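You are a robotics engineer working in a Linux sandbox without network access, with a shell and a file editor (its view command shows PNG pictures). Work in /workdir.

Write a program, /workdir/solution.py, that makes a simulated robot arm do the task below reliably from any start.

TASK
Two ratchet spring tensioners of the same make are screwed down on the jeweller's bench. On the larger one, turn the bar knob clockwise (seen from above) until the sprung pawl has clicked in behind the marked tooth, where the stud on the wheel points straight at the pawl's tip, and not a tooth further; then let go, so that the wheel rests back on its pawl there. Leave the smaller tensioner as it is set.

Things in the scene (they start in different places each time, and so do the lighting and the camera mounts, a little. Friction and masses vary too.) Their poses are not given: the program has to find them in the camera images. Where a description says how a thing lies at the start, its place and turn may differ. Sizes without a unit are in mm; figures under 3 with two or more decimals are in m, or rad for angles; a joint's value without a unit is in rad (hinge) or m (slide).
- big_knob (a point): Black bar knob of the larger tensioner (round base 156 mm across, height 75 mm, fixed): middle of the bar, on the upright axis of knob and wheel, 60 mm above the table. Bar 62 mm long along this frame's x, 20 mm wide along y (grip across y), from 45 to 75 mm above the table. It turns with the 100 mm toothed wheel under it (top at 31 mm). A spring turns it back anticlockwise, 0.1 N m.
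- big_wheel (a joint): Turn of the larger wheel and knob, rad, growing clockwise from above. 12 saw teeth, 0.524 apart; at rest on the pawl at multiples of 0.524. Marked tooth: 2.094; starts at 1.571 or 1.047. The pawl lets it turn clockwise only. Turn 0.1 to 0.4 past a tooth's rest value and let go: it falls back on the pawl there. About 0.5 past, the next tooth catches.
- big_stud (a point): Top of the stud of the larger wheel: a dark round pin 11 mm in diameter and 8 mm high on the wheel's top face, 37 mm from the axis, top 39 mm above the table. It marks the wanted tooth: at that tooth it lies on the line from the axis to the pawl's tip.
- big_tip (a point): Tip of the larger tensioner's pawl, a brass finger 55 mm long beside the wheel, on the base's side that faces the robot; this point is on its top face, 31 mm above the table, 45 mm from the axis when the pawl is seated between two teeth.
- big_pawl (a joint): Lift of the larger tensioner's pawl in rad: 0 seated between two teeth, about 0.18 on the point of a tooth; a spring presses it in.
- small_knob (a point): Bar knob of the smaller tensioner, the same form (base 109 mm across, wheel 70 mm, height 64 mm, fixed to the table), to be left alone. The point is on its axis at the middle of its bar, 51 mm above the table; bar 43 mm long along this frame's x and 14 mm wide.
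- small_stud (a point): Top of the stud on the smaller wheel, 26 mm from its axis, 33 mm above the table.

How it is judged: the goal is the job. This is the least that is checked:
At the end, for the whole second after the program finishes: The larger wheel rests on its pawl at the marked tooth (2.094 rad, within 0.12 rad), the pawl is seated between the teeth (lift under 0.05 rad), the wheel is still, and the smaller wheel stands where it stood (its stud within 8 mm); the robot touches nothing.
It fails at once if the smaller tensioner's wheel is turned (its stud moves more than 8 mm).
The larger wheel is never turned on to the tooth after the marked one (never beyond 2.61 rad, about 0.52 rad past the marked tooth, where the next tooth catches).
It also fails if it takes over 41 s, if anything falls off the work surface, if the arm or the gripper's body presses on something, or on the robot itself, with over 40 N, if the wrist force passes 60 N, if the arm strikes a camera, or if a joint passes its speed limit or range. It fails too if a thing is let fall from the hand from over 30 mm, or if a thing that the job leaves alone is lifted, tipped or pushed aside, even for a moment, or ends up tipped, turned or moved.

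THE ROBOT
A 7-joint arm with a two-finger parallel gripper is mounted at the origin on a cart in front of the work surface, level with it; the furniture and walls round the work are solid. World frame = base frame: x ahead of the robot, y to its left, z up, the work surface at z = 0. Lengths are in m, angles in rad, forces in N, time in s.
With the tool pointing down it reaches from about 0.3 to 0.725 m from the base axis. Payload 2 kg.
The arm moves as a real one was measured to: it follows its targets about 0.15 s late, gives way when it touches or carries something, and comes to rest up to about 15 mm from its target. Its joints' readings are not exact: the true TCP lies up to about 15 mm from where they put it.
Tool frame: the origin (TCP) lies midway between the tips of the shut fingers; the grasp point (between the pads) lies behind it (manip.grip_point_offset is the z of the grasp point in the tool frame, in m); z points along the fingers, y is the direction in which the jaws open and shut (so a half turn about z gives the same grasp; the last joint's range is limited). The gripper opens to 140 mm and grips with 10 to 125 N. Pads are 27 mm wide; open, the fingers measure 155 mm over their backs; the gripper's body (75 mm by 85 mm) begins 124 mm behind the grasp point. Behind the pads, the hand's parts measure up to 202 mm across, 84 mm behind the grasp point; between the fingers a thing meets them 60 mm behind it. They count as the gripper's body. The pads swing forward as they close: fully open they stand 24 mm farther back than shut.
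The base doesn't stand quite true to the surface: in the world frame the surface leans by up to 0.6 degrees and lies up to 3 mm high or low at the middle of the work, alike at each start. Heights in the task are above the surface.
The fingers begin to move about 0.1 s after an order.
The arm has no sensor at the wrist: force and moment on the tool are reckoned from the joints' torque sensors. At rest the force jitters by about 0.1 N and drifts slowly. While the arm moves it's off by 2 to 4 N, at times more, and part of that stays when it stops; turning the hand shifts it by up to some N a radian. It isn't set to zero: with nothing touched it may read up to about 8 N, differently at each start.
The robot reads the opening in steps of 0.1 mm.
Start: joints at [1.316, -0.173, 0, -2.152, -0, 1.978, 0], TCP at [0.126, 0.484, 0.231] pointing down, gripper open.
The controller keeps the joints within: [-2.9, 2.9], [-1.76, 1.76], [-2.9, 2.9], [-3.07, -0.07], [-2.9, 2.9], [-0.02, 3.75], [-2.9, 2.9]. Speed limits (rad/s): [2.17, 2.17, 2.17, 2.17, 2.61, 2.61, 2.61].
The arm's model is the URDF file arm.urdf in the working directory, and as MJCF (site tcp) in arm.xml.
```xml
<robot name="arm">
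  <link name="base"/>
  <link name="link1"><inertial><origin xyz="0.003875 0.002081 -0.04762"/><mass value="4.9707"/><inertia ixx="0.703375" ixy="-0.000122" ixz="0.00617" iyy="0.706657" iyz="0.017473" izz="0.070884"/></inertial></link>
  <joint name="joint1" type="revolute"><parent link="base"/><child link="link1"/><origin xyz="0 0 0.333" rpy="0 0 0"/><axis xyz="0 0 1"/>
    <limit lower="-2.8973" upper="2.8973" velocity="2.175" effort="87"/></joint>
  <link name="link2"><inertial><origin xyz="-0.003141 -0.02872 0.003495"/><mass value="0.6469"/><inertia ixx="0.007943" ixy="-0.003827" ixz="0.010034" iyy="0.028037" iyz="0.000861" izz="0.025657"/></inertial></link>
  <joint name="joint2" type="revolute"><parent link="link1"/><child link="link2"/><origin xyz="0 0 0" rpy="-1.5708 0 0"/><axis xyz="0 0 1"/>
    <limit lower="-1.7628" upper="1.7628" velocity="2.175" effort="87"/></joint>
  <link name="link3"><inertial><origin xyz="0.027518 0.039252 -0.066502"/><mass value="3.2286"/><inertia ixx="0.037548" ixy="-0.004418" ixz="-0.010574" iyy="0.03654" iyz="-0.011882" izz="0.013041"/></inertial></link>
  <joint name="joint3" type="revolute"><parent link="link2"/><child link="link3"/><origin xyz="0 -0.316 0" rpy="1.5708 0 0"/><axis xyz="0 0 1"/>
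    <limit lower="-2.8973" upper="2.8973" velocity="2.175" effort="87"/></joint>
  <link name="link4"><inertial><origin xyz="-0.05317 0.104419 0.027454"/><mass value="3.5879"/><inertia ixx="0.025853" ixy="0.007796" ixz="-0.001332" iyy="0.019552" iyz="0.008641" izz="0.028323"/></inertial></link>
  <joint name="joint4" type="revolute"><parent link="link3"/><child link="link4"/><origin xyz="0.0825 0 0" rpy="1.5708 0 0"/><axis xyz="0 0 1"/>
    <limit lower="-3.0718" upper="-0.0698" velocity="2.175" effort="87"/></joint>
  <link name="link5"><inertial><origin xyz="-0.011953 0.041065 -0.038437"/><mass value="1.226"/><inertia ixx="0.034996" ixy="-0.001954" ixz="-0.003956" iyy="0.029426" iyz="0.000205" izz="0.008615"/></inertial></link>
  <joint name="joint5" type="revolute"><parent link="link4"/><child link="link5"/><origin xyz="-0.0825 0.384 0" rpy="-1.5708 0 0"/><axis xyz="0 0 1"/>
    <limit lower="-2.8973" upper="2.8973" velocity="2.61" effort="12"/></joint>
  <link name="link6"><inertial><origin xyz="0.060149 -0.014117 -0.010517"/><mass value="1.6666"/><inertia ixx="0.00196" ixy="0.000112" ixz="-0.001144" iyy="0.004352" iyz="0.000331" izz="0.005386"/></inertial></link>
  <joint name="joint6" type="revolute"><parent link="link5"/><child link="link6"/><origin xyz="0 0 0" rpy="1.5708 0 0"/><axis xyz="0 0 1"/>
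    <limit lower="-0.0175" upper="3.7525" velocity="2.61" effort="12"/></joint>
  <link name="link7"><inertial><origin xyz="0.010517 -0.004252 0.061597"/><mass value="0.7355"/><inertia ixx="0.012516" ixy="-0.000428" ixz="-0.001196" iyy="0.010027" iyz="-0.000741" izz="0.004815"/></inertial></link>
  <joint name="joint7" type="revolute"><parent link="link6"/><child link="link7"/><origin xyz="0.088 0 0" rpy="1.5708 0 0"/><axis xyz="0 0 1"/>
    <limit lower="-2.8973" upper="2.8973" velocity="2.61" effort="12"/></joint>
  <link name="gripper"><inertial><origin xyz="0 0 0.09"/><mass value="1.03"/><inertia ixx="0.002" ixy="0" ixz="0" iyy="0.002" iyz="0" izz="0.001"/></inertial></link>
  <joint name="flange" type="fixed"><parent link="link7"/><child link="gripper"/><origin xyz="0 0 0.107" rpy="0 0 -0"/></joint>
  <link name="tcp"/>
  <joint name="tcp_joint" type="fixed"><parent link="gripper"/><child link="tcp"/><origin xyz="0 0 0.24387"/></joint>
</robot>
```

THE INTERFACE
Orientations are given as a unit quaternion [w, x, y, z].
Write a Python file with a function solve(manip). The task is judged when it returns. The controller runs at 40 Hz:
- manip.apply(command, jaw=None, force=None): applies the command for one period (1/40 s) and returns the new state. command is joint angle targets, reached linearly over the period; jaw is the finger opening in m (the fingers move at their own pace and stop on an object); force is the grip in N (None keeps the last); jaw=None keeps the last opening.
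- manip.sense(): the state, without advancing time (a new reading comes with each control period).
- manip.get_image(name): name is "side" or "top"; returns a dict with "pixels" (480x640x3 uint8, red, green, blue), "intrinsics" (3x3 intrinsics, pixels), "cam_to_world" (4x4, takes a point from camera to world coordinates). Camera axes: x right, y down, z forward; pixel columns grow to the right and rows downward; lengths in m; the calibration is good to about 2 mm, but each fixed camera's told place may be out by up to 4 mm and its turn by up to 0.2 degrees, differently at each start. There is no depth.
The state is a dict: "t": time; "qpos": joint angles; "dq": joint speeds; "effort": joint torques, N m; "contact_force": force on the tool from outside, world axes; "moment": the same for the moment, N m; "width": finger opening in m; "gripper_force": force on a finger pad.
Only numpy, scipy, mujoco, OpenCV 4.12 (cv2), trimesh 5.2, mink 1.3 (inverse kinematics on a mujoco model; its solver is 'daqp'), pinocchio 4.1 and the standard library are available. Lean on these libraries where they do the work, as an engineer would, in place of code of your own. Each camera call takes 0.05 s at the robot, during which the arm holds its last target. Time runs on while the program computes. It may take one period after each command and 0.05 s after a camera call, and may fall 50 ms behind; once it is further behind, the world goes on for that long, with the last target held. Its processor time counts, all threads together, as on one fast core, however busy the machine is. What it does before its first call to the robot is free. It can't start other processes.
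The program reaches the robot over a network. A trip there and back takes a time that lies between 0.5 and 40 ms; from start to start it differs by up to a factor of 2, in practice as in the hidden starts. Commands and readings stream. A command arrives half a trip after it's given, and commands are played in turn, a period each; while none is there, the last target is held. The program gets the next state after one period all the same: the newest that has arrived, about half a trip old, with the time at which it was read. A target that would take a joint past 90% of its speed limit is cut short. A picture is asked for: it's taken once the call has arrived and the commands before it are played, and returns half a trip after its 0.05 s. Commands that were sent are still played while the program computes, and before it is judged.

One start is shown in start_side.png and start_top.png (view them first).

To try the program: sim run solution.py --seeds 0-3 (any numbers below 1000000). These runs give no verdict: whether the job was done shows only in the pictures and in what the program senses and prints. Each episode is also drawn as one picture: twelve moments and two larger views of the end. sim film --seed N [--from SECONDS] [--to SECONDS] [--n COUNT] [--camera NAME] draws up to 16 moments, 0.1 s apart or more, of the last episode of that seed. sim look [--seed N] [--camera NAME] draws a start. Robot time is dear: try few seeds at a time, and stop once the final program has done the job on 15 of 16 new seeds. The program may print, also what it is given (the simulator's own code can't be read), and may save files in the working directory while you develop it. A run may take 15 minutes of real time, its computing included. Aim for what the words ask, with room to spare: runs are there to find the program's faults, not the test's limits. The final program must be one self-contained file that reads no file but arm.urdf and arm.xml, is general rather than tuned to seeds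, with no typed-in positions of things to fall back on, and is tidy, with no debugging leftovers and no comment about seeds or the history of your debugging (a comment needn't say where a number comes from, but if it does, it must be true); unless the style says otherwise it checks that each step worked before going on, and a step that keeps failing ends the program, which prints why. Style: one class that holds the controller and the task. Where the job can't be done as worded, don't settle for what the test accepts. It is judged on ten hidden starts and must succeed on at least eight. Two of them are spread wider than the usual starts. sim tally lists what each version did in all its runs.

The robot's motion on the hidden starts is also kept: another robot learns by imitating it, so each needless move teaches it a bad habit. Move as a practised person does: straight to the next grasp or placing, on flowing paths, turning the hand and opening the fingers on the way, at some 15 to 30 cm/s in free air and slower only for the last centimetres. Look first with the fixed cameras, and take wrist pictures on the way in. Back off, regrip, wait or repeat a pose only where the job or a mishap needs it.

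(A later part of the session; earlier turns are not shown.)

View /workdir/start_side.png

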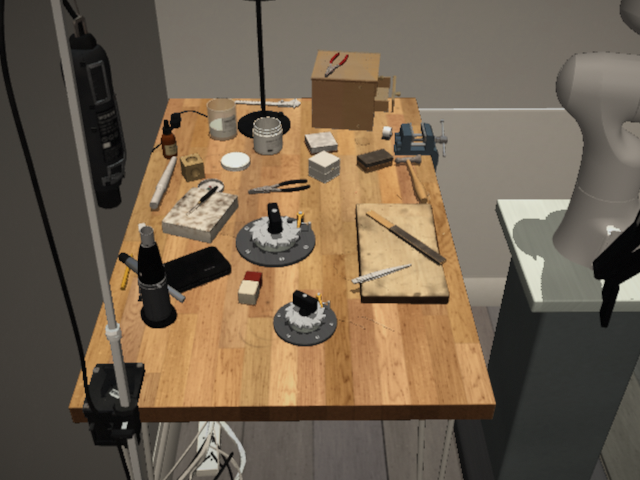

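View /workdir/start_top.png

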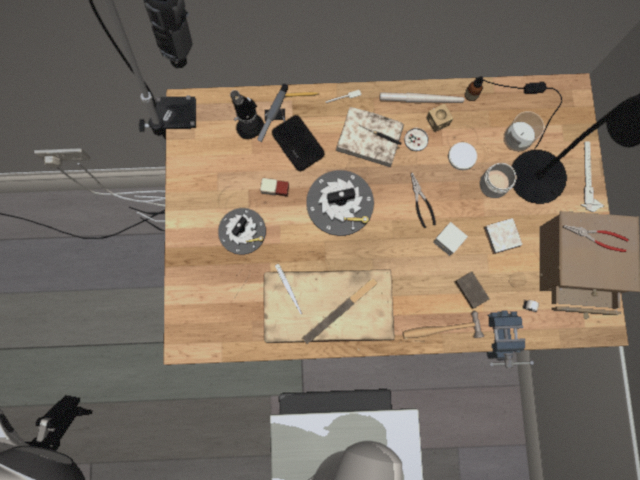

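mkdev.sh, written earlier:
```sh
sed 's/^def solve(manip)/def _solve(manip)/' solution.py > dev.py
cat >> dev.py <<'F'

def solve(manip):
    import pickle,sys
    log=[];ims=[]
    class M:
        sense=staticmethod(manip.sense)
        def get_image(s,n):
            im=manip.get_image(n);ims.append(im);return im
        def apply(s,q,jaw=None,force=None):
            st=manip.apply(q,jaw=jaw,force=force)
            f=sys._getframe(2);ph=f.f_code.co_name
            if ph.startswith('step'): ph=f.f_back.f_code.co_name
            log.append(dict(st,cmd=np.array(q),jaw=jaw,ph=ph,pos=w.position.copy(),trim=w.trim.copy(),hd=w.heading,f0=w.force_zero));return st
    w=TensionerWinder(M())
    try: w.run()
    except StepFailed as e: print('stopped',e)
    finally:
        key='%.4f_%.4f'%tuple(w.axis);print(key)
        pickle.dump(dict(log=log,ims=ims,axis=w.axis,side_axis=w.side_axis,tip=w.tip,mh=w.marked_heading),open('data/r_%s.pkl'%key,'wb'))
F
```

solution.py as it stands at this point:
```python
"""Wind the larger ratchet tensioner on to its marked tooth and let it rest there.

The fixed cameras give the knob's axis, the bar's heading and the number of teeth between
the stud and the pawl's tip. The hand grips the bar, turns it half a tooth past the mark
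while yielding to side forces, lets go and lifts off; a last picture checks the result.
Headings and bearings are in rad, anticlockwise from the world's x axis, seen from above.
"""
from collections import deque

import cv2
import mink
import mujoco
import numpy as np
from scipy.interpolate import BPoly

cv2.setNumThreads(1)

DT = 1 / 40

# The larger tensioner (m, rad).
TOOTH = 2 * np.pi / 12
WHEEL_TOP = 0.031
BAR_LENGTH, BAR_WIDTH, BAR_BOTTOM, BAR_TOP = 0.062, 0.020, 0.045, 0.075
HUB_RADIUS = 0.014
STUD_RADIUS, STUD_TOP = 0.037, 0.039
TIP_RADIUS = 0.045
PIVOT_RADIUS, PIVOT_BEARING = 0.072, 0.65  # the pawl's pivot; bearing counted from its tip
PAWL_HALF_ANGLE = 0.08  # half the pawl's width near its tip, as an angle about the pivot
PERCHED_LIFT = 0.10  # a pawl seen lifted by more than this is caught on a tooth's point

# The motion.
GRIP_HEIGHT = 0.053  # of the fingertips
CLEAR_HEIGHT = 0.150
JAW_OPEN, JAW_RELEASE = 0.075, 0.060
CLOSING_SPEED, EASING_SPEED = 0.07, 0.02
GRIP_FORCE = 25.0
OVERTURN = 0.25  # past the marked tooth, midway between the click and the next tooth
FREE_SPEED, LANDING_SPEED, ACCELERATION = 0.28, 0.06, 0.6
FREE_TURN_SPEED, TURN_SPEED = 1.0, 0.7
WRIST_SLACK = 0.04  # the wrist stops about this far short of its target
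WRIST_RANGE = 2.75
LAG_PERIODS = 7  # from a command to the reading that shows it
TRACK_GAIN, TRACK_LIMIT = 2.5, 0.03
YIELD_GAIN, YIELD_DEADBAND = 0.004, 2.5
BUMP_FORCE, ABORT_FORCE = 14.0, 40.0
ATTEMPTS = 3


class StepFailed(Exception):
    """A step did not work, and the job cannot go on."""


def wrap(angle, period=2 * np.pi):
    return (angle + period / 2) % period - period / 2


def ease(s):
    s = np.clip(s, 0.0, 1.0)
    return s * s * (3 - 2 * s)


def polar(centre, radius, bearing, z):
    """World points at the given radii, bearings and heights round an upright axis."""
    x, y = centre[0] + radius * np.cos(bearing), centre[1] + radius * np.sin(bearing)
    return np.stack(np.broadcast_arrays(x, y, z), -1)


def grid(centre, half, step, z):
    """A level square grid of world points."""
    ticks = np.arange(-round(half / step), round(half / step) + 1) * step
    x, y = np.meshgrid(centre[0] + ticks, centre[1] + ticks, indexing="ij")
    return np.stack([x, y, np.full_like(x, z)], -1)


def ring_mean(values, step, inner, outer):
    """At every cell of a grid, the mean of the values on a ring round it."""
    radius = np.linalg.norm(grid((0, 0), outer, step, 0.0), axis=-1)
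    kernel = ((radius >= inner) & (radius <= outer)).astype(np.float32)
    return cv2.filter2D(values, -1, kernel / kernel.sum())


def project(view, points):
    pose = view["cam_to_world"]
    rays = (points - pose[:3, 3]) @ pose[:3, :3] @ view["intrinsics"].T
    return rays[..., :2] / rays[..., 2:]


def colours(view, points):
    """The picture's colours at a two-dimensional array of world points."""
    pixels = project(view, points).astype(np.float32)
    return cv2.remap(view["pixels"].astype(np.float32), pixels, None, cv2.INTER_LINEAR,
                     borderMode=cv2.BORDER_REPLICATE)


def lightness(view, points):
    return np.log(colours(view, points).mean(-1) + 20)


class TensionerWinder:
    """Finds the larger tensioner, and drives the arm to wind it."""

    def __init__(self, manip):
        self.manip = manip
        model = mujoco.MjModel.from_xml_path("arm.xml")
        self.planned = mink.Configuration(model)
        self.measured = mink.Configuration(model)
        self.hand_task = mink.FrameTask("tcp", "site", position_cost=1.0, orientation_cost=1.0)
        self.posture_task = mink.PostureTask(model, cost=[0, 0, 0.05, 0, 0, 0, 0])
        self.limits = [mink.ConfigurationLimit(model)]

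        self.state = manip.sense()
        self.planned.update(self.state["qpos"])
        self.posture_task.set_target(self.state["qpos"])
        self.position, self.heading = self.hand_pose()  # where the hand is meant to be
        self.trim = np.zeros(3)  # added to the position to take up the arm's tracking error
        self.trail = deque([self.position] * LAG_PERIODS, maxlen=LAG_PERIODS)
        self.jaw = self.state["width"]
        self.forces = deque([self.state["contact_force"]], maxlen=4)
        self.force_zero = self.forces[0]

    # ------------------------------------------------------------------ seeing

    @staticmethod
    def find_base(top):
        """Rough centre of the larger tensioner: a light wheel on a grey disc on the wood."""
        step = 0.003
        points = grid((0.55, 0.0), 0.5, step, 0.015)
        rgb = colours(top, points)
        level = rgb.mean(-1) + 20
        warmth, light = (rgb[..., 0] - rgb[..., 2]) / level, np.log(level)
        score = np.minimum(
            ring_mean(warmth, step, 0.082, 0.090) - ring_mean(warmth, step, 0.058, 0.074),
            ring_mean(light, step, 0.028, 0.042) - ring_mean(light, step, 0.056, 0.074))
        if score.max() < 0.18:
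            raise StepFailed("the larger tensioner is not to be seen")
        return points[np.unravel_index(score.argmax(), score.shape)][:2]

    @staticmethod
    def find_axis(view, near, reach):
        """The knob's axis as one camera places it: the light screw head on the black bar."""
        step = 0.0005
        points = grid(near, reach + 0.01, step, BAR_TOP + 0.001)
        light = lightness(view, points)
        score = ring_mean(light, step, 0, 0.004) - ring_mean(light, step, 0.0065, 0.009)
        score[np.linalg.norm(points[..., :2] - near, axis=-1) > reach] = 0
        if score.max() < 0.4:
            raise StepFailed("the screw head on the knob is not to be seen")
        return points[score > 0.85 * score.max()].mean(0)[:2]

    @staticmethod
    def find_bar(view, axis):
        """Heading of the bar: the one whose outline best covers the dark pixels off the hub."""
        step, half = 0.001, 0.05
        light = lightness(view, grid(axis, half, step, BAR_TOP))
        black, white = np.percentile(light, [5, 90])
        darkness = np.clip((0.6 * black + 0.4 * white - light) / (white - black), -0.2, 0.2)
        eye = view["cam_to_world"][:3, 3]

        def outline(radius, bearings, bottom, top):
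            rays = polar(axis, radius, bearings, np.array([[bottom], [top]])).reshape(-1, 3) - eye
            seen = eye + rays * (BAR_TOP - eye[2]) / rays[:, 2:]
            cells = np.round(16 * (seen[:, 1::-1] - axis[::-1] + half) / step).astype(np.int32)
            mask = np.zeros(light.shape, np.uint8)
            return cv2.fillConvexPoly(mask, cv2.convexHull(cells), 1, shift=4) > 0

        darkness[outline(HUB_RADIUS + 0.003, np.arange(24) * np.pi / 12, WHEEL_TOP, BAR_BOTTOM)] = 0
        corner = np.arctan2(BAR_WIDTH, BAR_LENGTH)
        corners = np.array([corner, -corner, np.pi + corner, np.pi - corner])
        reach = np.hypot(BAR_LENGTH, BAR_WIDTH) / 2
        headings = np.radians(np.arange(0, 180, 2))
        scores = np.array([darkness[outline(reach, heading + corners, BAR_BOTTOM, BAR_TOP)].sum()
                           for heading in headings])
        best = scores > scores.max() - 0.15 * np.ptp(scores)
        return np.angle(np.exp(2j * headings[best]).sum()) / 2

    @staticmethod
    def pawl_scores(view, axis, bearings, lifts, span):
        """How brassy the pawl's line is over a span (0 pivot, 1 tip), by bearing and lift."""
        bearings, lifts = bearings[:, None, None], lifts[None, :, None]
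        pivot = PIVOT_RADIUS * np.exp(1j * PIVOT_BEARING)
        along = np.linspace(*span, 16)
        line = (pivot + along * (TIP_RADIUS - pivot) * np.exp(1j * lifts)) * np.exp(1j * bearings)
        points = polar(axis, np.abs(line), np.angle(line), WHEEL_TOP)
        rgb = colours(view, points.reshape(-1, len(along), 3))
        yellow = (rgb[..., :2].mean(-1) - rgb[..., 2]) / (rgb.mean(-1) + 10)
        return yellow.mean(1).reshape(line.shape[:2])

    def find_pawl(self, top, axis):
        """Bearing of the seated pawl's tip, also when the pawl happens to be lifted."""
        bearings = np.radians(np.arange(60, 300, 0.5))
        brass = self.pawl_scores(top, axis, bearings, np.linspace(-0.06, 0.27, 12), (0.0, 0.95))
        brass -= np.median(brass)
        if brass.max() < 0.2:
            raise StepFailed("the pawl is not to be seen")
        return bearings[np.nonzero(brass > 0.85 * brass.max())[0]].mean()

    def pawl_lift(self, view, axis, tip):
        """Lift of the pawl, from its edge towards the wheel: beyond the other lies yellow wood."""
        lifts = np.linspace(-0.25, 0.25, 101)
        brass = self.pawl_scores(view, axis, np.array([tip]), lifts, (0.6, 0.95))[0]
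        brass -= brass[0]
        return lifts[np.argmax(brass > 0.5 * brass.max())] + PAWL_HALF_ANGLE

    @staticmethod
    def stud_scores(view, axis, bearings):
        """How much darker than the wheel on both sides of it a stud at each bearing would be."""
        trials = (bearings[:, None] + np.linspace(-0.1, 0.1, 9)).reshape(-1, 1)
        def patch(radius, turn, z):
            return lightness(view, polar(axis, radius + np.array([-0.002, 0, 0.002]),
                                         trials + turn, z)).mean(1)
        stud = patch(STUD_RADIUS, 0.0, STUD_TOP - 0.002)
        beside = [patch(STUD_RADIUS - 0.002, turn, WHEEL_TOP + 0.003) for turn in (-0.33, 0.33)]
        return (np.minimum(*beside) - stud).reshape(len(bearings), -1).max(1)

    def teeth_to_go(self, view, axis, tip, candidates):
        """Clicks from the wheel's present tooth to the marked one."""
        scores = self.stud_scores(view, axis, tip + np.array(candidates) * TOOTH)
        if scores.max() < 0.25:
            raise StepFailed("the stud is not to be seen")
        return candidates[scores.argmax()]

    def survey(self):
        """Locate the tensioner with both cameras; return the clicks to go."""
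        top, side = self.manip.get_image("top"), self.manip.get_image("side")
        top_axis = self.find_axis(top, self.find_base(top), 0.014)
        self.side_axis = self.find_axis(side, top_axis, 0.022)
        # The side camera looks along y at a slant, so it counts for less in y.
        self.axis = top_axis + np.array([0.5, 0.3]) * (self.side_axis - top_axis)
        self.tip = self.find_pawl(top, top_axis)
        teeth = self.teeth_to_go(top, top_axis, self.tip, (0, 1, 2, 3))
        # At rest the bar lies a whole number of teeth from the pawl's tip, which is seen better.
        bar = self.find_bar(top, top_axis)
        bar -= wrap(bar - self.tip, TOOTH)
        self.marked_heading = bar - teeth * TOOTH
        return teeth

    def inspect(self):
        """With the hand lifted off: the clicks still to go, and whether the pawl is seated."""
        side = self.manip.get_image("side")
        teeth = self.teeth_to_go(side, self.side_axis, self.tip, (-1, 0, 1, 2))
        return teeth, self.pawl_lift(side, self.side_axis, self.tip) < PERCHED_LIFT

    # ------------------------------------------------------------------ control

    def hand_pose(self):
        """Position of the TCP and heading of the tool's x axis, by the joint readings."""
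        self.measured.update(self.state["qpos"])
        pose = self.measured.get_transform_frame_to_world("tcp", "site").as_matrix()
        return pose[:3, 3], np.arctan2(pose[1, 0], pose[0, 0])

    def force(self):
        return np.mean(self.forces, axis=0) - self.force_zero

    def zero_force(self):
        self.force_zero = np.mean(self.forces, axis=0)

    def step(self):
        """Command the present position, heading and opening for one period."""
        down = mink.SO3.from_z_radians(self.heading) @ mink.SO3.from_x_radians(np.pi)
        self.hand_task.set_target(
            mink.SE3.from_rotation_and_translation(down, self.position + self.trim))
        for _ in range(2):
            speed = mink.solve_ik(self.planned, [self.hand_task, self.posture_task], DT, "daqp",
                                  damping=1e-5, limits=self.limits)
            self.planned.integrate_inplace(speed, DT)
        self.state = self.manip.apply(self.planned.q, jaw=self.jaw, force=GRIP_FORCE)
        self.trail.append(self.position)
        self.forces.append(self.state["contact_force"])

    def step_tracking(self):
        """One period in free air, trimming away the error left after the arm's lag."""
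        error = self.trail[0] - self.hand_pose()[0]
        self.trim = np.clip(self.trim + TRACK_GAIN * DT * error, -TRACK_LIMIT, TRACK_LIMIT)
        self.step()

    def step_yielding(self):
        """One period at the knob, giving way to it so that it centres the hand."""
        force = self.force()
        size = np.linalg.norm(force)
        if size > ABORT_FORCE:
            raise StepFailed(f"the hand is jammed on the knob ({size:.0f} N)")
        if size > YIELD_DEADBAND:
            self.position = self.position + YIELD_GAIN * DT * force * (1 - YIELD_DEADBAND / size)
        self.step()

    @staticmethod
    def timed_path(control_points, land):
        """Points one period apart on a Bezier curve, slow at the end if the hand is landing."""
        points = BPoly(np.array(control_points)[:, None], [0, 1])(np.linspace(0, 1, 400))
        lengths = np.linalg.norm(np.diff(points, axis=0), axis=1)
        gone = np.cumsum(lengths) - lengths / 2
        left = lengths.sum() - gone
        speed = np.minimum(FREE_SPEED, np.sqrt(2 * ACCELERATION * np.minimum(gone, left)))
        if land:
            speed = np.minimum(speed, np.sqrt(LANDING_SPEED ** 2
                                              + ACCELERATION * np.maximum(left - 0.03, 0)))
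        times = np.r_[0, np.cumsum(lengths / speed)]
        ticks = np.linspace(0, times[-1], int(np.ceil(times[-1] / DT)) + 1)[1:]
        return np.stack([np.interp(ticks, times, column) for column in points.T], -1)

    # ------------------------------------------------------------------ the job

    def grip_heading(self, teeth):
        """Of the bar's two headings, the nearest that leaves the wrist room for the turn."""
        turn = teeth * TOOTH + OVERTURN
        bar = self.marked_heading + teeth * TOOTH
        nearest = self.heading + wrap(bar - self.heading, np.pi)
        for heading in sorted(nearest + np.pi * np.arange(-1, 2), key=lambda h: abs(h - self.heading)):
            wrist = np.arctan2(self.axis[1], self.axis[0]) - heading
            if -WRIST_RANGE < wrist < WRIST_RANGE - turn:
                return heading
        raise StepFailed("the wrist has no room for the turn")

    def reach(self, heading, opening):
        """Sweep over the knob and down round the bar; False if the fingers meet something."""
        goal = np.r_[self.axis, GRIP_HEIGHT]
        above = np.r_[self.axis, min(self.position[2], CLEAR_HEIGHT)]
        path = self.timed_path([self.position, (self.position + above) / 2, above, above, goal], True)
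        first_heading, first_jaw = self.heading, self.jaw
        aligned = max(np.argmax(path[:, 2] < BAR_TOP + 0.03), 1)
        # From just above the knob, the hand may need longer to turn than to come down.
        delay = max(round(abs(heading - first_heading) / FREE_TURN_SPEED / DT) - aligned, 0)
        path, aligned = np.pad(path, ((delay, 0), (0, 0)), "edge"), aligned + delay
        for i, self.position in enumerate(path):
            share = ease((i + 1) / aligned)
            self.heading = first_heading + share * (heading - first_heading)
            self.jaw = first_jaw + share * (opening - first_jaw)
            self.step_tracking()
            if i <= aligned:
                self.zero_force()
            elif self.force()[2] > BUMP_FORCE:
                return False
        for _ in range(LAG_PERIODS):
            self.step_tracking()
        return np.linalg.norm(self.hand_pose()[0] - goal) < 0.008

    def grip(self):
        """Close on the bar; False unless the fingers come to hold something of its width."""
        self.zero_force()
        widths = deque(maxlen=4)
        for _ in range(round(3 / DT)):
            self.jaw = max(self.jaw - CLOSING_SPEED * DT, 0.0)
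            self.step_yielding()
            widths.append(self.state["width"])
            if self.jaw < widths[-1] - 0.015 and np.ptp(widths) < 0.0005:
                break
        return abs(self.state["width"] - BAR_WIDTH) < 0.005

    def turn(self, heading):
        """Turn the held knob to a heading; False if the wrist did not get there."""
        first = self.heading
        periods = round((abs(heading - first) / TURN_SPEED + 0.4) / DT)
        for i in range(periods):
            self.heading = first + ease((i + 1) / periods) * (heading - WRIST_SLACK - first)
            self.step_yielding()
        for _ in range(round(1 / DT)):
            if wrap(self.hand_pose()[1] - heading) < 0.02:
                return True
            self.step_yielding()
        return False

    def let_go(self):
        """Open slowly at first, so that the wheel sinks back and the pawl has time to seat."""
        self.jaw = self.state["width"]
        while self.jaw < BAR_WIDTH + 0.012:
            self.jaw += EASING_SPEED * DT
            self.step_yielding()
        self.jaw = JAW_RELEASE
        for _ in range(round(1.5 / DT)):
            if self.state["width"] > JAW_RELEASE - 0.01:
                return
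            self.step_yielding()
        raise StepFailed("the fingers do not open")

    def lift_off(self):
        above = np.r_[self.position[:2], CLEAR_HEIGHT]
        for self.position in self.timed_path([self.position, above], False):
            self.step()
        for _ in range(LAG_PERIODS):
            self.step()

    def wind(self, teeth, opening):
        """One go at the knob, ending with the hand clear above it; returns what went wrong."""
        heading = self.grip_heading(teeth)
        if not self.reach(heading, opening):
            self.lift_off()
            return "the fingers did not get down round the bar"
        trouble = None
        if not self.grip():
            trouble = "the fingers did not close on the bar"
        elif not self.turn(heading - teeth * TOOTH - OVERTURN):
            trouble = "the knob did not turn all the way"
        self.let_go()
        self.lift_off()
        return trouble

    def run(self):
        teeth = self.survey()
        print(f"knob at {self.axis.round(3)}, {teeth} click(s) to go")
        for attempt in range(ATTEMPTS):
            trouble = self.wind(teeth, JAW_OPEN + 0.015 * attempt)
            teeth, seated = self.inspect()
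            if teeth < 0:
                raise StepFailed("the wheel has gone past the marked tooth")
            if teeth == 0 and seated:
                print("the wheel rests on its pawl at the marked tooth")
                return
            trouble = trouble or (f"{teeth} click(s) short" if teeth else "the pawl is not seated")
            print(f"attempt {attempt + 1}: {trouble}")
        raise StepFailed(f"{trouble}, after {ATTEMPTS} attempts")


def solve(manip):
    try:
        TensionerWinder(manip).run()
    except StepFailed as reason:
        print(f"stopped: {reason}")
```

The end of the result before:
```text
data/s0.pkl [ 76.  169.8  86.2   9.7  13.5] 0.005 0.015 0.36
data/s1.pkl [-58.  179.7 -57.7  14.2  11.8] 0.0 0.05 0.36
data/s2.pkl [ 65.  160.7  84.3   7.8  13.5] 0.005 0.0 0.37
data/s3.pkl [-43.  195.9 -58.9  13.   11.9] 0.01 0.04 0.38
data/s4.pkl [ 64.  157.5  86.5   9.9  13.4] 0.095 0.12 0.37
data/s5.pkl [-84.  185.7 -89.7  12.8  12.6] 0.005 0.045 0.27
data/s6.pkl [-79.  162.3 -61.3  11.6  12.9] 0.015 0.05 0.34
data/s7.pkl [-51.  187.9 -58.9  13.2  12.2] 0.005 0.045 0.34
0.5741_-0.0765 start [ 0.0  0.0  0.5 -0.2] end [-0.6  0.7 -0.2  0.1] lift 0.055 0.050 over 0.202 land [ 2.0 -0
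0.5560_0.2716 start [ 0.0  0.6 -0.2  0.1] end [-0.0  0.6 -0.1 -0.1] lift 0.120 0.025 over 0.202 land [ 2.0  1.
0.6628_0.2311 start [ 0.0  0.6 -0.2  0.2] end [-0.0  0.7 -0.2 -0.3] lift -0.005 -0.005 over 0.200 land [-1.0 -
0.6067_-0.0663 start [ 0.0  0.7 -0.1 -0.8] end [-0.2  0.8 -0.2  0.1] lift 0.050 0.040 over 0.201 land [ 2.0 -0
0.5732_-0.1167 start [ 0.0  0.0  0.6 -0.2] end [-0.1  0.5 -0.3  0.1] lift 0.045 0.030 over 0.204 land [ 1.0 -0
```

```bash
cd /workdir; python - <<'E'
s=open('solution.py').read()
s=s.replace("""        teeth = self.teeth_to_go(top,""","""        # The slanted side view misreads the pawl's lift by a fixed amount; the top view tells it.
        self.lift_bias = (self.pawl_lift(side, self.side_axis, self.tip)
                          - self.pawl_lift(top, top_axis, self.tip))
        teeth = self.teeth_to_go(top,""")
s=s.replace("        return teeth, self.pawl_lift(side, self.side_axis, self.tip) < PERCHED_LIFT","        lift = self.pawl_lift(side, self.side_axis, self.tip) - self.lift_bias\n        return teeth, lift < SEATED_LIFT")
s=s.replace("PERCHED_LIFT = 0.10  # a pawl seen lifted by more than this is caught on a tooth's point","SEATED_LIFT = 0.05")
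s=s.replace("""        self.force_zero = self.forces[0]
""","""        self.force_zero = self.forces[0]

        # Set by survey().
        self.axis = self.side_axis = self.tip = self.marked_heading = self.lift_bias = None
""")
open('solution.py','w').write(s)
E
sh mkdev.sh; sed 's/^    try: w.run()/    tn=w.turn;n=[0]\n    def turn(h):\n        n[0]+=1;return tn(h+(0.55 if n[0]==1 else 0))\n    w.turn=turn\n    try: w.run()/' dev.py > dev_short.py
sim run dev_short.py --seeds 3; sim run dev.py --seeds 6-8; python end.py 4
```

View /tmp/a.png

```text
seed 3: ran (15.95 s)
  peaks (forces smoothed over 0.04 s; joint_speed as a share of its limit): {'wrist_N': 8.53, 'joint_speed': 0.47}
  printed:
    knob at [ 0.573 -0.117], 2 click(s) to go
    attempt 1: 1 click(s) short
    the wheel rests on its pawl at the marked tooth
    0.5732_-0.1167
seed 3 drawn, picture: /workdir/pics/film_14_3.png
1 run
seed 6: ran (9.96 s, 0.07 s of it while the program computed)
  peaks (forces smoothed over 0.04 s; joint_speed as a share of its limit): {'wrist_N': 5.63, 'joint_speed': 0.34}
  printed:
    knob at [0.57  0.195], 2 click(s) to go
    the wheel rests on its pawl at the marked tooth
    0.5702_0.1946
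seed 7: ran (10.65 s, 0.08 s of it while the program computed)
  peaks (forces smoothed over 0.04 s; joint_speed as a share of its limit): {'wrist_N': 10.46, 'joint_speed': 0.44}
  printed:
    knob at [ 0.582 -0.085], 2 click(s) to go
    the wheel rests on its pawl at the marked tooth
    0.5816_-0.0851
seed 8: ran (10.01 s, 0.07 s of it while the program computed)
  peaks (forces smoothed over 0.04 s; joint_speed as a share of its limit): {'wrist_N': 4.94, 'joint_speed': 0.46}
  printed:
    knob at [0.597 0.194], 2 click(s) to go
    the wheel rests on its pawl at the marked tooth
    0.5971_0.1936
seed 6 drawn, picture: /workdir/pics/film_17_6.png
seed 7 drawn, picture: /workdir/pics/film_17_7.png
seed 8 drawn, picture: /workdir/pics/film_17_8.png
3 run
0.5732_-0.1167 start [ 0.0  0.0  0.6 -0.2] end [-0.1  0.5 -0.3  0.1] lift 0.040 0.025 over 0.233 land [ 1.0  0.0 -0.0] grip [ 1.0 -0.0 -2.0] turn [ 3.0 -1.0 -2.0] w 20.3..20.4 q7 -2.56 -1.29
0.5702_0.1946 start [ 0.0  0.0  0.6 -0.0] end [-0.0  0.8 -0.1  0.0] lift 0.050 0.050 over 0.236 land [ 2.0  1.0 -1.0] grip [ 4.0  2.0 -1.0] turn [13.0 -3.0 -1.0] w 19.9..20.2 q7 -1.44 -0.18
0.5816_-0.0851 start [ 0.0  0.0  0.6 -0.2] end [-0.0  0.4 -0.8 -0.0] lift 0.045 0.035 over 0.234 land [ 2.0 -0.0 -0.0] grip [-2.0 -4.0 -1.0] turn [ 3.0 -5.0 -1.0] w 20.2..20.2 q7 -2.36 -1.10
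0.5971_0.1936 start [ 0.0  0.0  0.7 -0.2] end [-0.0  0.7 -0.3  0.2] lift 0.045 0.035 over 0.235 land [ 2.0  1.0 -1.0] grip [ 3.0  1.0 -2.0] turn [10.0  2.0 -2.0] w 20.2..20.2 q7 -2.02 -0.76
```

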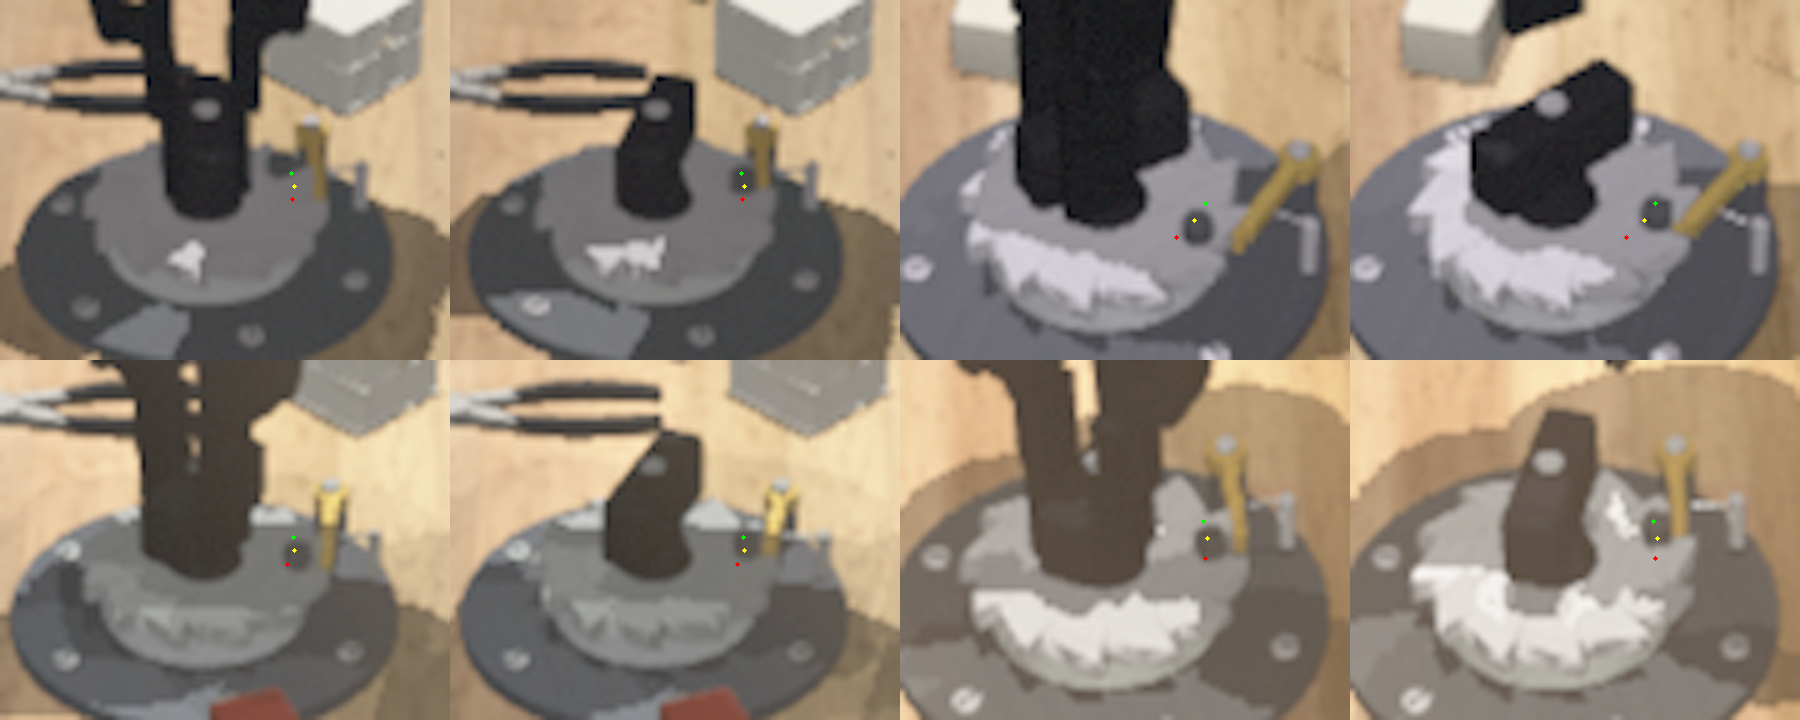

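```bash
cd /workdir; sed -i 's/if scores.max() < 0.25:/if scores.max() < 0.2:/' solution.py
python - <<'E'
s=open('solution.py').read()
s=s.replace("""        for heading in sorted(nearest + np.pi * np.arange(-1, 2), key=lambda h: abs(h - self.heading)):
""","""        for heading in (nearest, nearest - np.pi, nearest + np.pi):
""")
s=s.replace("""        path = self.timed_path([self.position, (self.position + above) / 2, above, above, goal], True)
""","""        midway = (self.position + above) / 2
        path = self.timed_path([self.position, midway, above, above, goal], land=True)
""").replace("[self.position, above], False)","[self.position, above], land=False)")
s=s.replace("reshape(-1, 1)\n        def patch","reshape(-1, 1)\n\n        def patch").replace("trials + turn, z)).mean(1)\n","trials + turn, z)).mean(1)\n\n")
s=s.replace('"""Turn the held knob to a heading;','"""Turn the held knob clockwise to a heading;')
s=s.replace("YIELD_GAIN, YIELD_DEADBAND = 0.004, 2.5","YIELD_GAIN, YIELD_DEADBAND = 0.004, 2.5  # m/s per N, N").replace("TRACK_GAIN, TRACK_LIMIT = 2.5, 0.03","TRACK_GAIN, TRACK_LIMIT = 2.5, 0.03  # 1/s, m")
open('solution.py','w').write(s)
E
sh mkdev.sh; sed 's/^WRIST_RANGE = 2.75/WRIST_RANGE = 2.3/' dev.py > dev_flip.py; sim run dev_flip.py --seeds 3; python end.py 1; cat solution.py
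```

```text
seed 3: ran (10.69 s, 0.07 s of it while the program computed)
  peaks (forces smoothed over 0.04 s; joint_speed as a share of its limit): {'wrist_N': 7.26, 'joint_speed': 0.34}
  printed:
    knob at [ 0.573 -0.117], 2 click(s) to go
    the wheel rests on its pawl at the marked tooth
    0.5732_-0.1167
seed 3 drawn, picture: /workdir/pics/film_18_3.png
1 run
0.5732_-0.1167 start [ 0.0  0.0  0.6 -0.2] end [-0.1  0.5 -0.3  0.1] lift 0.040 0.025 over 0.236 land [ 2.0 -0.0 -0.0] grip [ 1.0 -3.0 -2.0] turn [ 2.0 -3.0 -2.0] w 20.3..20.3 q7 0.55 1.85
"""Wind the larger ratchet tensioner on to its marked tooth and let it rest there.

The fixed cameras give the knob's axis, the bar's heading and the number of teeth between
the stud and the pawl's tip. The hand grips the bar, turns it half a tooth past the mark
while yielding to side forces, lets go and lifts off; a last picture checks the result.
Headings and bearings are in rad, anticlockwise from the world's x axis, seen from above.
"""
from collections import deque

import cv2
import mink
import mujoco
import numpy as np
from scipy.interpolate import BPoly

cv2.setNumThreads(1)

DT = 1 / 40

# The larger tensioner (m, rad).
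TOOTH = 2 * np.pi / 12
WHEEL_TOP = 0.031
BAR_LENGTH, BAR_WIDTH, BAR_BOTTOM, BAR_TOP = 0.062, 0.020, 0.045, 0.075
HUB_RADIUS = 0.014
STUD_RADIUS, STUD_TOP = 0.037, 0.039
TIP_RADIUS = 0.045
PIVOT_RADIUS, PIVOT_BEARING = 0.072, 0.65  # the pawl's pivot; bearing counted from its tip
PAWL_HALF_ANGLE = 0.08  # half the pawl's width near its tip, as an angle about the pivot
SEATED_LIFT = 0.05

# The motion.
GRIP_HEIGHT = 0.053  # of the fingertips
CLEAR_HEIGHT = 0.150
JAW_OPEN, JAW_RELEASE = 0.075, 0.060
CLOSING_SPEED, EASING_SPEED = 0.07, 0.02
GRIP_FORCE = 25.0
OVERTURN = 0.25  # past the marked tooth, midway between the click and the next tooth
FREE_SPEED, LANDING_SPEED, ACCELERATION = 0.28, 0.06, 0.6
FREE_TURN_SPEED, TURN_SPEED = 1.0, 0.7
WRIST_SLACK = 0.04  # the wrist stops about this far short of its target
WRIST_RANGE = 2.75
LAG_PERIODS = 7  # from a command to the reading that shows it
TRACK_GAIN, TRACK_LIMIT = 2.5, 0.03  # 1/s, m
YIELD_GAIN, YIELD_DEADBAND = 0.004, 2.5  # m/s per N, N
BUMP_FORCE, ABORT_FORCE = 14.0, 40.0
ATTEMPTS = 3


class StepFailed(Exception):
    """A step did not work, and the job cannot go on."""


def wrap(angle, period=2 * np.pi):
    return (angle + period / 2) % period - period / 2


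def ease(s):
    s = np.clip(s, 0.0, 1.0)
    return s * s * (3 - 2 * s)


def polar(centre, radius, bearing, z):
    """World points at the given radii, bearings and heights round an upright axis."""
    x, y = centre[0] + radius * np.cos(bearing), centre[1] + radius * np.sin(bearing)
    return np.stack(np.broadcast_arrays(x, y, z), -1)


def grid(centre, half, step, z):
    """A level square grid of world points."""
    ticks = np.arange(-round(half / step), round(half / step) + 1) * step
    x, y = np.meshgrid(centre[0] + ticks, centre[1] + ticks, indexing="ij")
    return np.stack([x, y, np.full_like(x, z)], -1)


def ring_mean(values, step, inner, outer):
    """At every cell of a grid, the mean of the values on a ring round it."""
    radius = np.linalg.norm(grid((0, 0), outer, step, 0.0), axis=-1)
    kernel = ((radius >= inner) & (radius <= outer)).astype(np.float32)
    return cv2.filter2D(values, -1, kernel / kernel.sum())


def project(view, points):
    pose = view["cam_to_world"]
    rays = (points - pose[:3, 3]) @ pose[:3, :3] @ view["intrinsics"].T
    return rays[..., :2] / rays[..., 2:]


def colours(view, points):
    """The picture's colours at a two-dimensional array of world points."""
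    pixels = project(view, points).astype(np.float32)
    return cv2.remap(view["pixels"].astype(np.float32), pixels, None, cv2.INTER_LINEAR,
                     borderMode=cv2.BORDER_REPLICATE)


def lightness(view, points):
    return np.log(colours(view, points).mean(-1) + 20)


class TensionerWinder:
    """Finds the larger tensioner, and drives the arm to wind it."""

    def __init__(self, manip):
        self.manip = manip
        model = mujoco.MjModel.from_xml_path("arm.xml")
        self.planned = mink.Configuration(model)
        self.measured = mink.Configuration(model)
        self.hand_task = mink.FrameTask("tcp", "site", position_cost=1.0, orientation_cost=1.0)
        self.posture_task = mink.PostureTask(model, cost=[0, 0, 0.05, 0, 0, 0, 0])
        self.limits = [mink.ConfigurationLimit(model)]

        self.state = manip.sense()
        self.planned.update(self.state["qpos"])
        self.posture_task.set_target(self.state["qpos"])
        self.position, self.heading = self.hand_pose()  # where the hand is meant to be
        self.trim = np.zeros(3)  # added to the position to take up the arm's tracking error
        self.trail = deque([self.position] * LAG_PERIODS, maxlen=LAG_PERIODS)
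        self.jaw = self.state["width"]
        self.forces = deque([self.state["contact_force"]], maxlen=4)
        self.force_zero = self.forces[0]

        # Set by survey().
        self.axis = self.side_axis = self.tip = self.marked_heading = self.lift_bias = None

    # ------------------------------------------------------------------ seeing

    @staticmethod
    def find_base(top):
        """Rough centre of the larger tensioner: a light wheel on a grey disc on the wood."""
        step = 0.003
        points = grid((0.55, 0.0), 0.5, step, 0.015)
        rgb = colours(top, points)
        level = rgb.mean(-1) + 20
        warmth, light = (rgb[..., 0] - rgb[..., 2]) / level, np.log(level)
        score = np.minimum(
            ring_mean(warmth, step, 0.082, 0.090) - ring_mean(warmth, step, 0.058, 0.074),
            ring_mean(light, step, 0.028, 0.042) - ring_mean(light, step, 0.056, 0.074))
        if score.max() < 0.18:
            raise StepFailed("the larger tensioner is not to be seen")
        return points[np.unravel_index(score.argmax(), score.shape)][:2]

    @staticmethod
    def find_axis(view, near, reach):
        """The knob's axis as one camera places it: the light screw head on the black bar."""
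        step = 0.0005
        points = grid(near, reach + 0.01, step, BAR_TOP + 0.001)
        light = lightness(view, points)
        score = ring_mean(light, step, 0, 0.004) - ring_mean(light, step, 0.0065, 0.009)
        score[np.linalg.norm(points[..., :2] - near, axis=-1) > reach] = 0
        if score.max() < 0.4:
            raise StepFailed("the screw head on the knob is not to be seen")
        return points[score > 0.85 * score.max()].mean(0)[:2]

    @staticmethod
    def find_bar(view, axis):
        """Heading of the bar: the one whose outline best covers the dark pixels off the hub."""
        step, half = 0.001, 0.05
        light = lightness(view, grid(axis, half, step, BAR_TOP))
        black, white = np.percentile(light, [5, 90])
        darkness = np.clip((0.6 * black + 0.4 * white - light) / (white - black), -0.2, 0.2)
        eye = view["cam_to_world"][:3, 3]

        def outline(radius, bearings, bottom, top):
            rays = polar(axis, radius, bearings, np.array([[bottom], [top]])).reshape(-1, 3) - eye
            seen = eye + rays * (BAR_TOP - eye[2]) / rays[:, 2:]
            cells = np.round(16 * (seen[:, 1::-1] - axis[::-1] + half) / step).astype(np.int32)
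            mask = np.zeros(light.shape, np.uint8)
            return cv2.fillConvexPoly(mask, cv2.convexHull(cells), 1, shift=4) > 0

        darkness[outline(HUB_RADIUS + 0.003, np.arange(24) * np.pi / 12, WHEEL_TOP, BAR_BOTTOM)] = 0
        corner = np.arctan2(BAR_WIDTH, BAR_LENGTH)
        corners = np.array([corner, -corner, np.pi + corner, np.pi - corner])
        reach = np.hypot(BAR_LENGTH, BAR_WIDTH) / 2
        headings = np.radians(np.arange(0, 180, 2))
        scores = np.array([darkness[outline(reach, heading + corners, BAR_BOTTOM, BAR_TOP)].sum()
                           for heading in headings])
        best = scores > scores.max() - 0.15 * np.ptp(scores)
        return np.angle(np.exp(2j * headings[best]).sum()) / 2

    @staticmethod
    def pawl_scores(view, axis, bearings, lifts, span):
        """How brassy the pawl's line is over a span (0 pivot, 1 tip), by bearing and lift."""
        bearings, lifts = bearings[:, None, None], lifts[None, :, None]
        pivot = PIVOT_RADIUS * np.exp(1j * PIVOT_BEARING)
        along = np.linspace(*span, 16)
        line = (pivot + along * (TIP_RADIUS - pivot) * np.exp(1j * lifts)) * np.exp(1j * bearings)
        points = polar(axis, np.abs(line), np.angle(line), WHEEL_TOP)
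        rgb = colours(view, points.reshape(-1, len(along), 3))
        yellow = (rgb[..., :2].mean(-1) - rgb[..., 2]) / (rgb.mean(-1) + 10)
        return yellow.mean(1).reshape(line.shape[:2])

    def find_pawl(self, top, axis):
        """Bearing of the seated pawl's tip, also when the pawl happens to be lifted."""
        bearings = np.radians(np.arange(60, 300, 0.5))
        brass = self.pawl_scores(top, axis, bearings, np.linspace(-0.06, 0.27, 12), (0.0, 0.95))
        brass -= np.median(brass)
        if brass.max() < 0.2:
            raise StepFailed("the pawl is not to be seen")
        return bearings[np.nonzero(brass > 0.85 * brass.max())[0]].mean()

    def pawl_lift(self, view, axis, tip):
        """Lift of the pawl, from its edge towards the wheel: beyond the other lies yellow wood."""
        lifts = np.linspace(-0.25, 0.25, 101)
        brass = self.pawl_scores(view, axis, np.array([tip]), lifts, (0.6, 0.95))[0]
        brass -= brass[0]
        return lifts[np.argmax(brass > 0.5 * brass.max())] + PAWL_HALF_ANGLE

    @staticmethod
    def stud_scores(view, axis, bearings):
        """How much darker than the wheel on both sides of it a stud at each bearing would be."""
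        trials = (bearings[:, None] + np.linspace(-0.1, 0.1, 9)).reshape(-1, 1)

        def patch(radius, turn, z):
            return lightness(view, polar(axis, radius + np.array([-0.002, 0, 0.002]),
                                         trials + turn, z)).mean(1)

        stud = patch(STUD_RADIUS, 0.0, STUD_TOP - 0.002)
        beside = [patch(STUD_RADIUS - 0.002, turn, WHEEL_TOP + 0.003) for turn in (-0.33, 0.33)]
        return (np.minimum(*beside) - stud).reshape(len(bearings), -1).max(1)

    def teeth_to_go(self, view, axis, tip, candidates):
        """Clicks from the wheel's present tooth to the marked one."""
        scores = self.stud_scores(view, axis, tip + np.array(candidates) * TOOTH)
        if scores.max() < 0.2:
            raise StepFailed("the stud is not to be seen")
        return candidates[scores.argmax()]

    def survey(self):
        """Locate the tensioner with both cameras; return the clicks to go."""
        top, side = self.manip.get_image("top"), self.manip.get_image("side")
        top_axis = self.find_axis(top, self.find_base(top), 0.014)
        self.side_axis = self.find_axis(side, top_axis, 0.022)
        # The side camera looks along y at a slant, so it counts for less in y.
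        self.axis = top_axis + np.array([0.5, 0.3]) * (self.side_axis - top_axis)
        self.tip = self.find_pawl(top, top_axis)
        # The slanted side view misreads the pawl's lift by a fixed amount; the top view tells it.
        self.lift_bias = (self.pawl_lift(side, self.side_axis, self.tip)
                          - self.pawl_lift(top, top_axis, self.tip))
        teeth = self.teeth_to_go(top, top_axis, self.tip, (0, 1, 2, 3))
        # At rest the bar lies a whole number of teeth from the pawl's tip, which is seen better.
        bar = self.find_bar(top, top_axis)
        bar -= wrap(bar - self.tip, TOOTH)
        self.marked_heading = bar - teeth * TOOTH
        return teeth

    def inspect(self):
        """With the hand lifted off: the clicks still to go, and whether the pawl is seated."""
        side = self.manip.get_image("side")
        teeth = self.teeth_to_go(side, self.side_axis, self.tip, (-1, 0, 1, 2))
        lift = self.pawl_lift(side, self.side_axis, self.tip) - self.lift_bias
        return teeth, lift < SEATED_LIFT

    # ------------------------------------------------------------------ control

    def hand_pose(self):
        """Position of the TCP and heading of the tool's x axis, by the joint readings."""
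        self.measured.update(self.state["qpos"])
        pose = self.measured.get_transform_frame_to_world("tcp", "site").as_matrix()
        return pose[:3, 3], np.arctan2(pose[1, 0], pose[0, 0])

    def force(self):
        return np.mean(self.forces, axis=0) - self.force_zero

    def zero_force(self):
        self.force_zero = np.mean(self.forces, axis=0)

    def step(self):
        """Command the present position, heading and opening for one period."""
        down = mink.SO3.from_z_radians(self.heading) @ mink.SO3.from_x_radians(np.pi)
        self.hand_task.set_target(
            mink.SE3.from_rotation_and_translation(down, self.position + self.trim))
        for _ in range(2):
            speed = mink.solve_ik(self.planned, [self.hand_task, self.posture_task], DT, "daqp",
                                  damping=1e-5, limits=self.limits)
            self.planned.integrate_inplace(speed, DT)
        self.state = self.manip.apply(self.planned.q, jaw=self.jaw, force=GRIP_FORCE)
        self.trail.append(self.position)
        self.forces.append(self.state["contact_force"])

    def step_tracking(self):
        """One period in free air, trimming away the error left after the arm's lag."""
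        error = self.trail[0] - self.hand_pose()[0]
        self.trim = np.clip(self.trim + TRACK_GAIN * DT * error, -TRACK_LIMIT, TRACK_LIMIT)
        self.step()

    def step_yielding(self):
        """One period at the knob, giving way to it so that it centres the hand."""
        force = self.force()
        size = np.linalg.norm(force)
        if size > ABORT_FORCE:
            raise StepFailed(f"the hand is jammed on the knob ({size:.0f} N)")
        if size > YIELD_DEADBAND:
            self.position = self.position + YIELD_GAIN * DT * force * (1 - YIELD_DEADBAND / size)
        self.step()

    @staticmethod
    def timed_path(control_points, land):
        """Points one period apart on a Bezier curve, slow at the end if the hand is landing."""
        points = BPoly(np.array(control_points)[:, None], [0, 1])(np.linspace(0, 1, 400))
        lengths = np.linalg.norm(np.diff(points, axis=0), axis=1)
        gone = np.cumsum(lengths) - lengths / 2
        left = lengths.sum() - gone
        speed = np.minimum(FREE_SPEED, np.sqrt(2 * ACCELERATION * np.minimum(gone, left)))
        if land:
            speed = np.minimum(speed, np.sqrt(LANDING_SPEED ** 2
                                              + ACCELERATION * np.maximum(left - 0.03, 0)))
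        times = np.r_[0, np.cumsum(lengths / speed)]
        ticks = np.linspace(0, times[-1], int(np.ceil(times[-1] / DT)) + 1)[1:]
        return np.stack([np.interp(ticks, times, column) for column in points.T], -1)

    # ------------------------------------------------------------------ the job

    def grip_heading(self, teeth):
        """Of the bar's two headings, the nearest that leaves the wrist room for the turn."""
        turn = teeth * TOOTH + OVERTURN
        bar = self.marked_heading + teeth * TOOTH
        nearest = self.heading + wrap(bar - self.heading, np.pi)
        for heading in (nearest, nearest - np.pi, nearest + np.pi):
            wrist = np.arctan2(self.axis[1], self.axis[0]) - heading
            if -WRIST_RANGE < wrist < WRIST_RANGE - turn:
                return heading
        raise StepFailed("the wrist has no room for the turn")

    def reach(self, heading, opening):
        """Sweep over the knob and down round the bar; False if the fingers meet something."""
        goal = np.r_[self.axis, GRIP_HEIGHT]
        above = np.r_[self.axis, min(self.position[2], CLEAR_HEIGHT)]
        midway = (self.position + above) / 2
        path = self.timed_path([self.position, midway, above, above, goal], land=True)
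        first_heading, first_jaw = self.heading, self.jaw
        aligned = max(np.argmax(path[:, 2] < BAR_TOP + 0.03), 1)
        # From just above the knob, the hand may need longer to turn than to come down.
        delay = max(round(abs(heading - first_heading) / FREE_TURN_SPEED / DT) - aligned, 0)
        path, aligned = np.pad(path, ((delay, 0), (0, 0)), "edge"), aligned + delay
        for i, self.position in enumerate(path):
            share = ease((i + 1) / aligned)
            self.heading = first_heading + share * (heading - first_heading)
            self.jaw = first_jaw + share * (opening - first_jaw)
            self.step_tracking()
            if i <= aligned:
                self.zero_force()
            elif self.force()[2] > BUMP_FORCE:
                return False
        for _ in range(LAG_PERIODS):
            self.step_tracking()
        return np.linalg.norm(self.hand_pose()[0] - goal) < 0.008

    def grip(self):
        """Close on the bar; False unless the fingers come to hold something of its width."""
        self.zero_force()
        widths = deque(maxlen=4)
        for _ in range(round(3 / DT)):
            self.jaw = max(self.jaw - CLOSING_SPEED * DT, 0.0)
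            self.step_yielding()
            widths.append(self.state["width"])
            if self.jaw < widths[-1] - 0.015 and np.ptp(widths) < 0.0005:
                break
        return abs(self.state["width"] - BAR_WIDTH) < 0.005

    def turn(self, heading):
        """Turn the held knob clockwise to a heading; False if the wrist did not get there."""
        first = self.heading
        periods = round((abs(heading - first) / TURN_SPEED + 0.4) / DT)
        for i in range(periods):
            self.heading = first + ease((i + 1) / periods) * (heading - WRIST_SLACK - first)
            self.step_yielding()
        for _ in range(round(1 / DT)):
            if wrap(self.hand_pose()[1] - heading) < 0.02:
                return True
            self.step_yielding()
        return False

    def let_go(self):
        """Open slowly at first, so that the wheel sinks back and the pawl has time to seat."""
        self.jaw = self.state["width"]
        while self.jaw < BAR_WIDTH + 0.012:
            self.jaw += EASING_SPEED * DT
            self.step_yielding()
        self.jaw = JAW_RELEASE
        for _ in range(round(1.5 / DT)):
            if self.state["width"] > JAW_RELEASE - 0.01:
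                return
            self.step_yielding()
        raise StepFailed("the fingers do not open")

    def lift_off(self):
        above = np.r_[self.position[:2], CLEAR_HEIGHT]
        for self.position in self.timed_path([self.position, above], land=False):
            self.step()
        for _ in range(LAG_PERIODS):
            self.step()

    def wind(self, teeth, opening):
        """One go at the knob, ending with the hand clear above it; returns what went wrong."""
        heading = self.grip_heading(teeth)
        if not self.reach(heading, opening):
            self.lift_off()
            return "the fingers did not get down round the bar"
        trouble = None
        if not self.grip():
            trouble = "the fingers did not close on the bar"
        elif not self.turn(heading - teeth * TOOTH - OVERTURN):
            trouble = "the knob did not turn all the way"
        self.let_go()
        self.lift_off()
        return trouble

    def run(self):
        teeth = self.survey()
        print(f"knob at {self.axis.round(3)}, {teeth} click(s) to go")
        for attempt in range(ATTEMPTS):
            trouble = self.wind(teeth, JAW_OPEN + 0.015 * attempt)
            teeth, seated = self.inspect()
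            if teeth < 0:
                raise StepFailed("the wheel has gone past the marked tooth")
            if teeth == 0 and seated:
                print("the wheel rests on its pawl at the marked tooth")
                return
            trouble = trouble or (f"{teeth} click(s) short" if teeth else "the pawl is not seated")
            print(f"attempt {attempt + 1}: {trouble}")
        raise StepFailed(f"{trouble}, after {ATTEMPTS} attempts")


def solve(manip):
    try:
        TensionerWinder(manip).run()
    except StepFailed as reason:
        print(f"stopped: {reason}")
```

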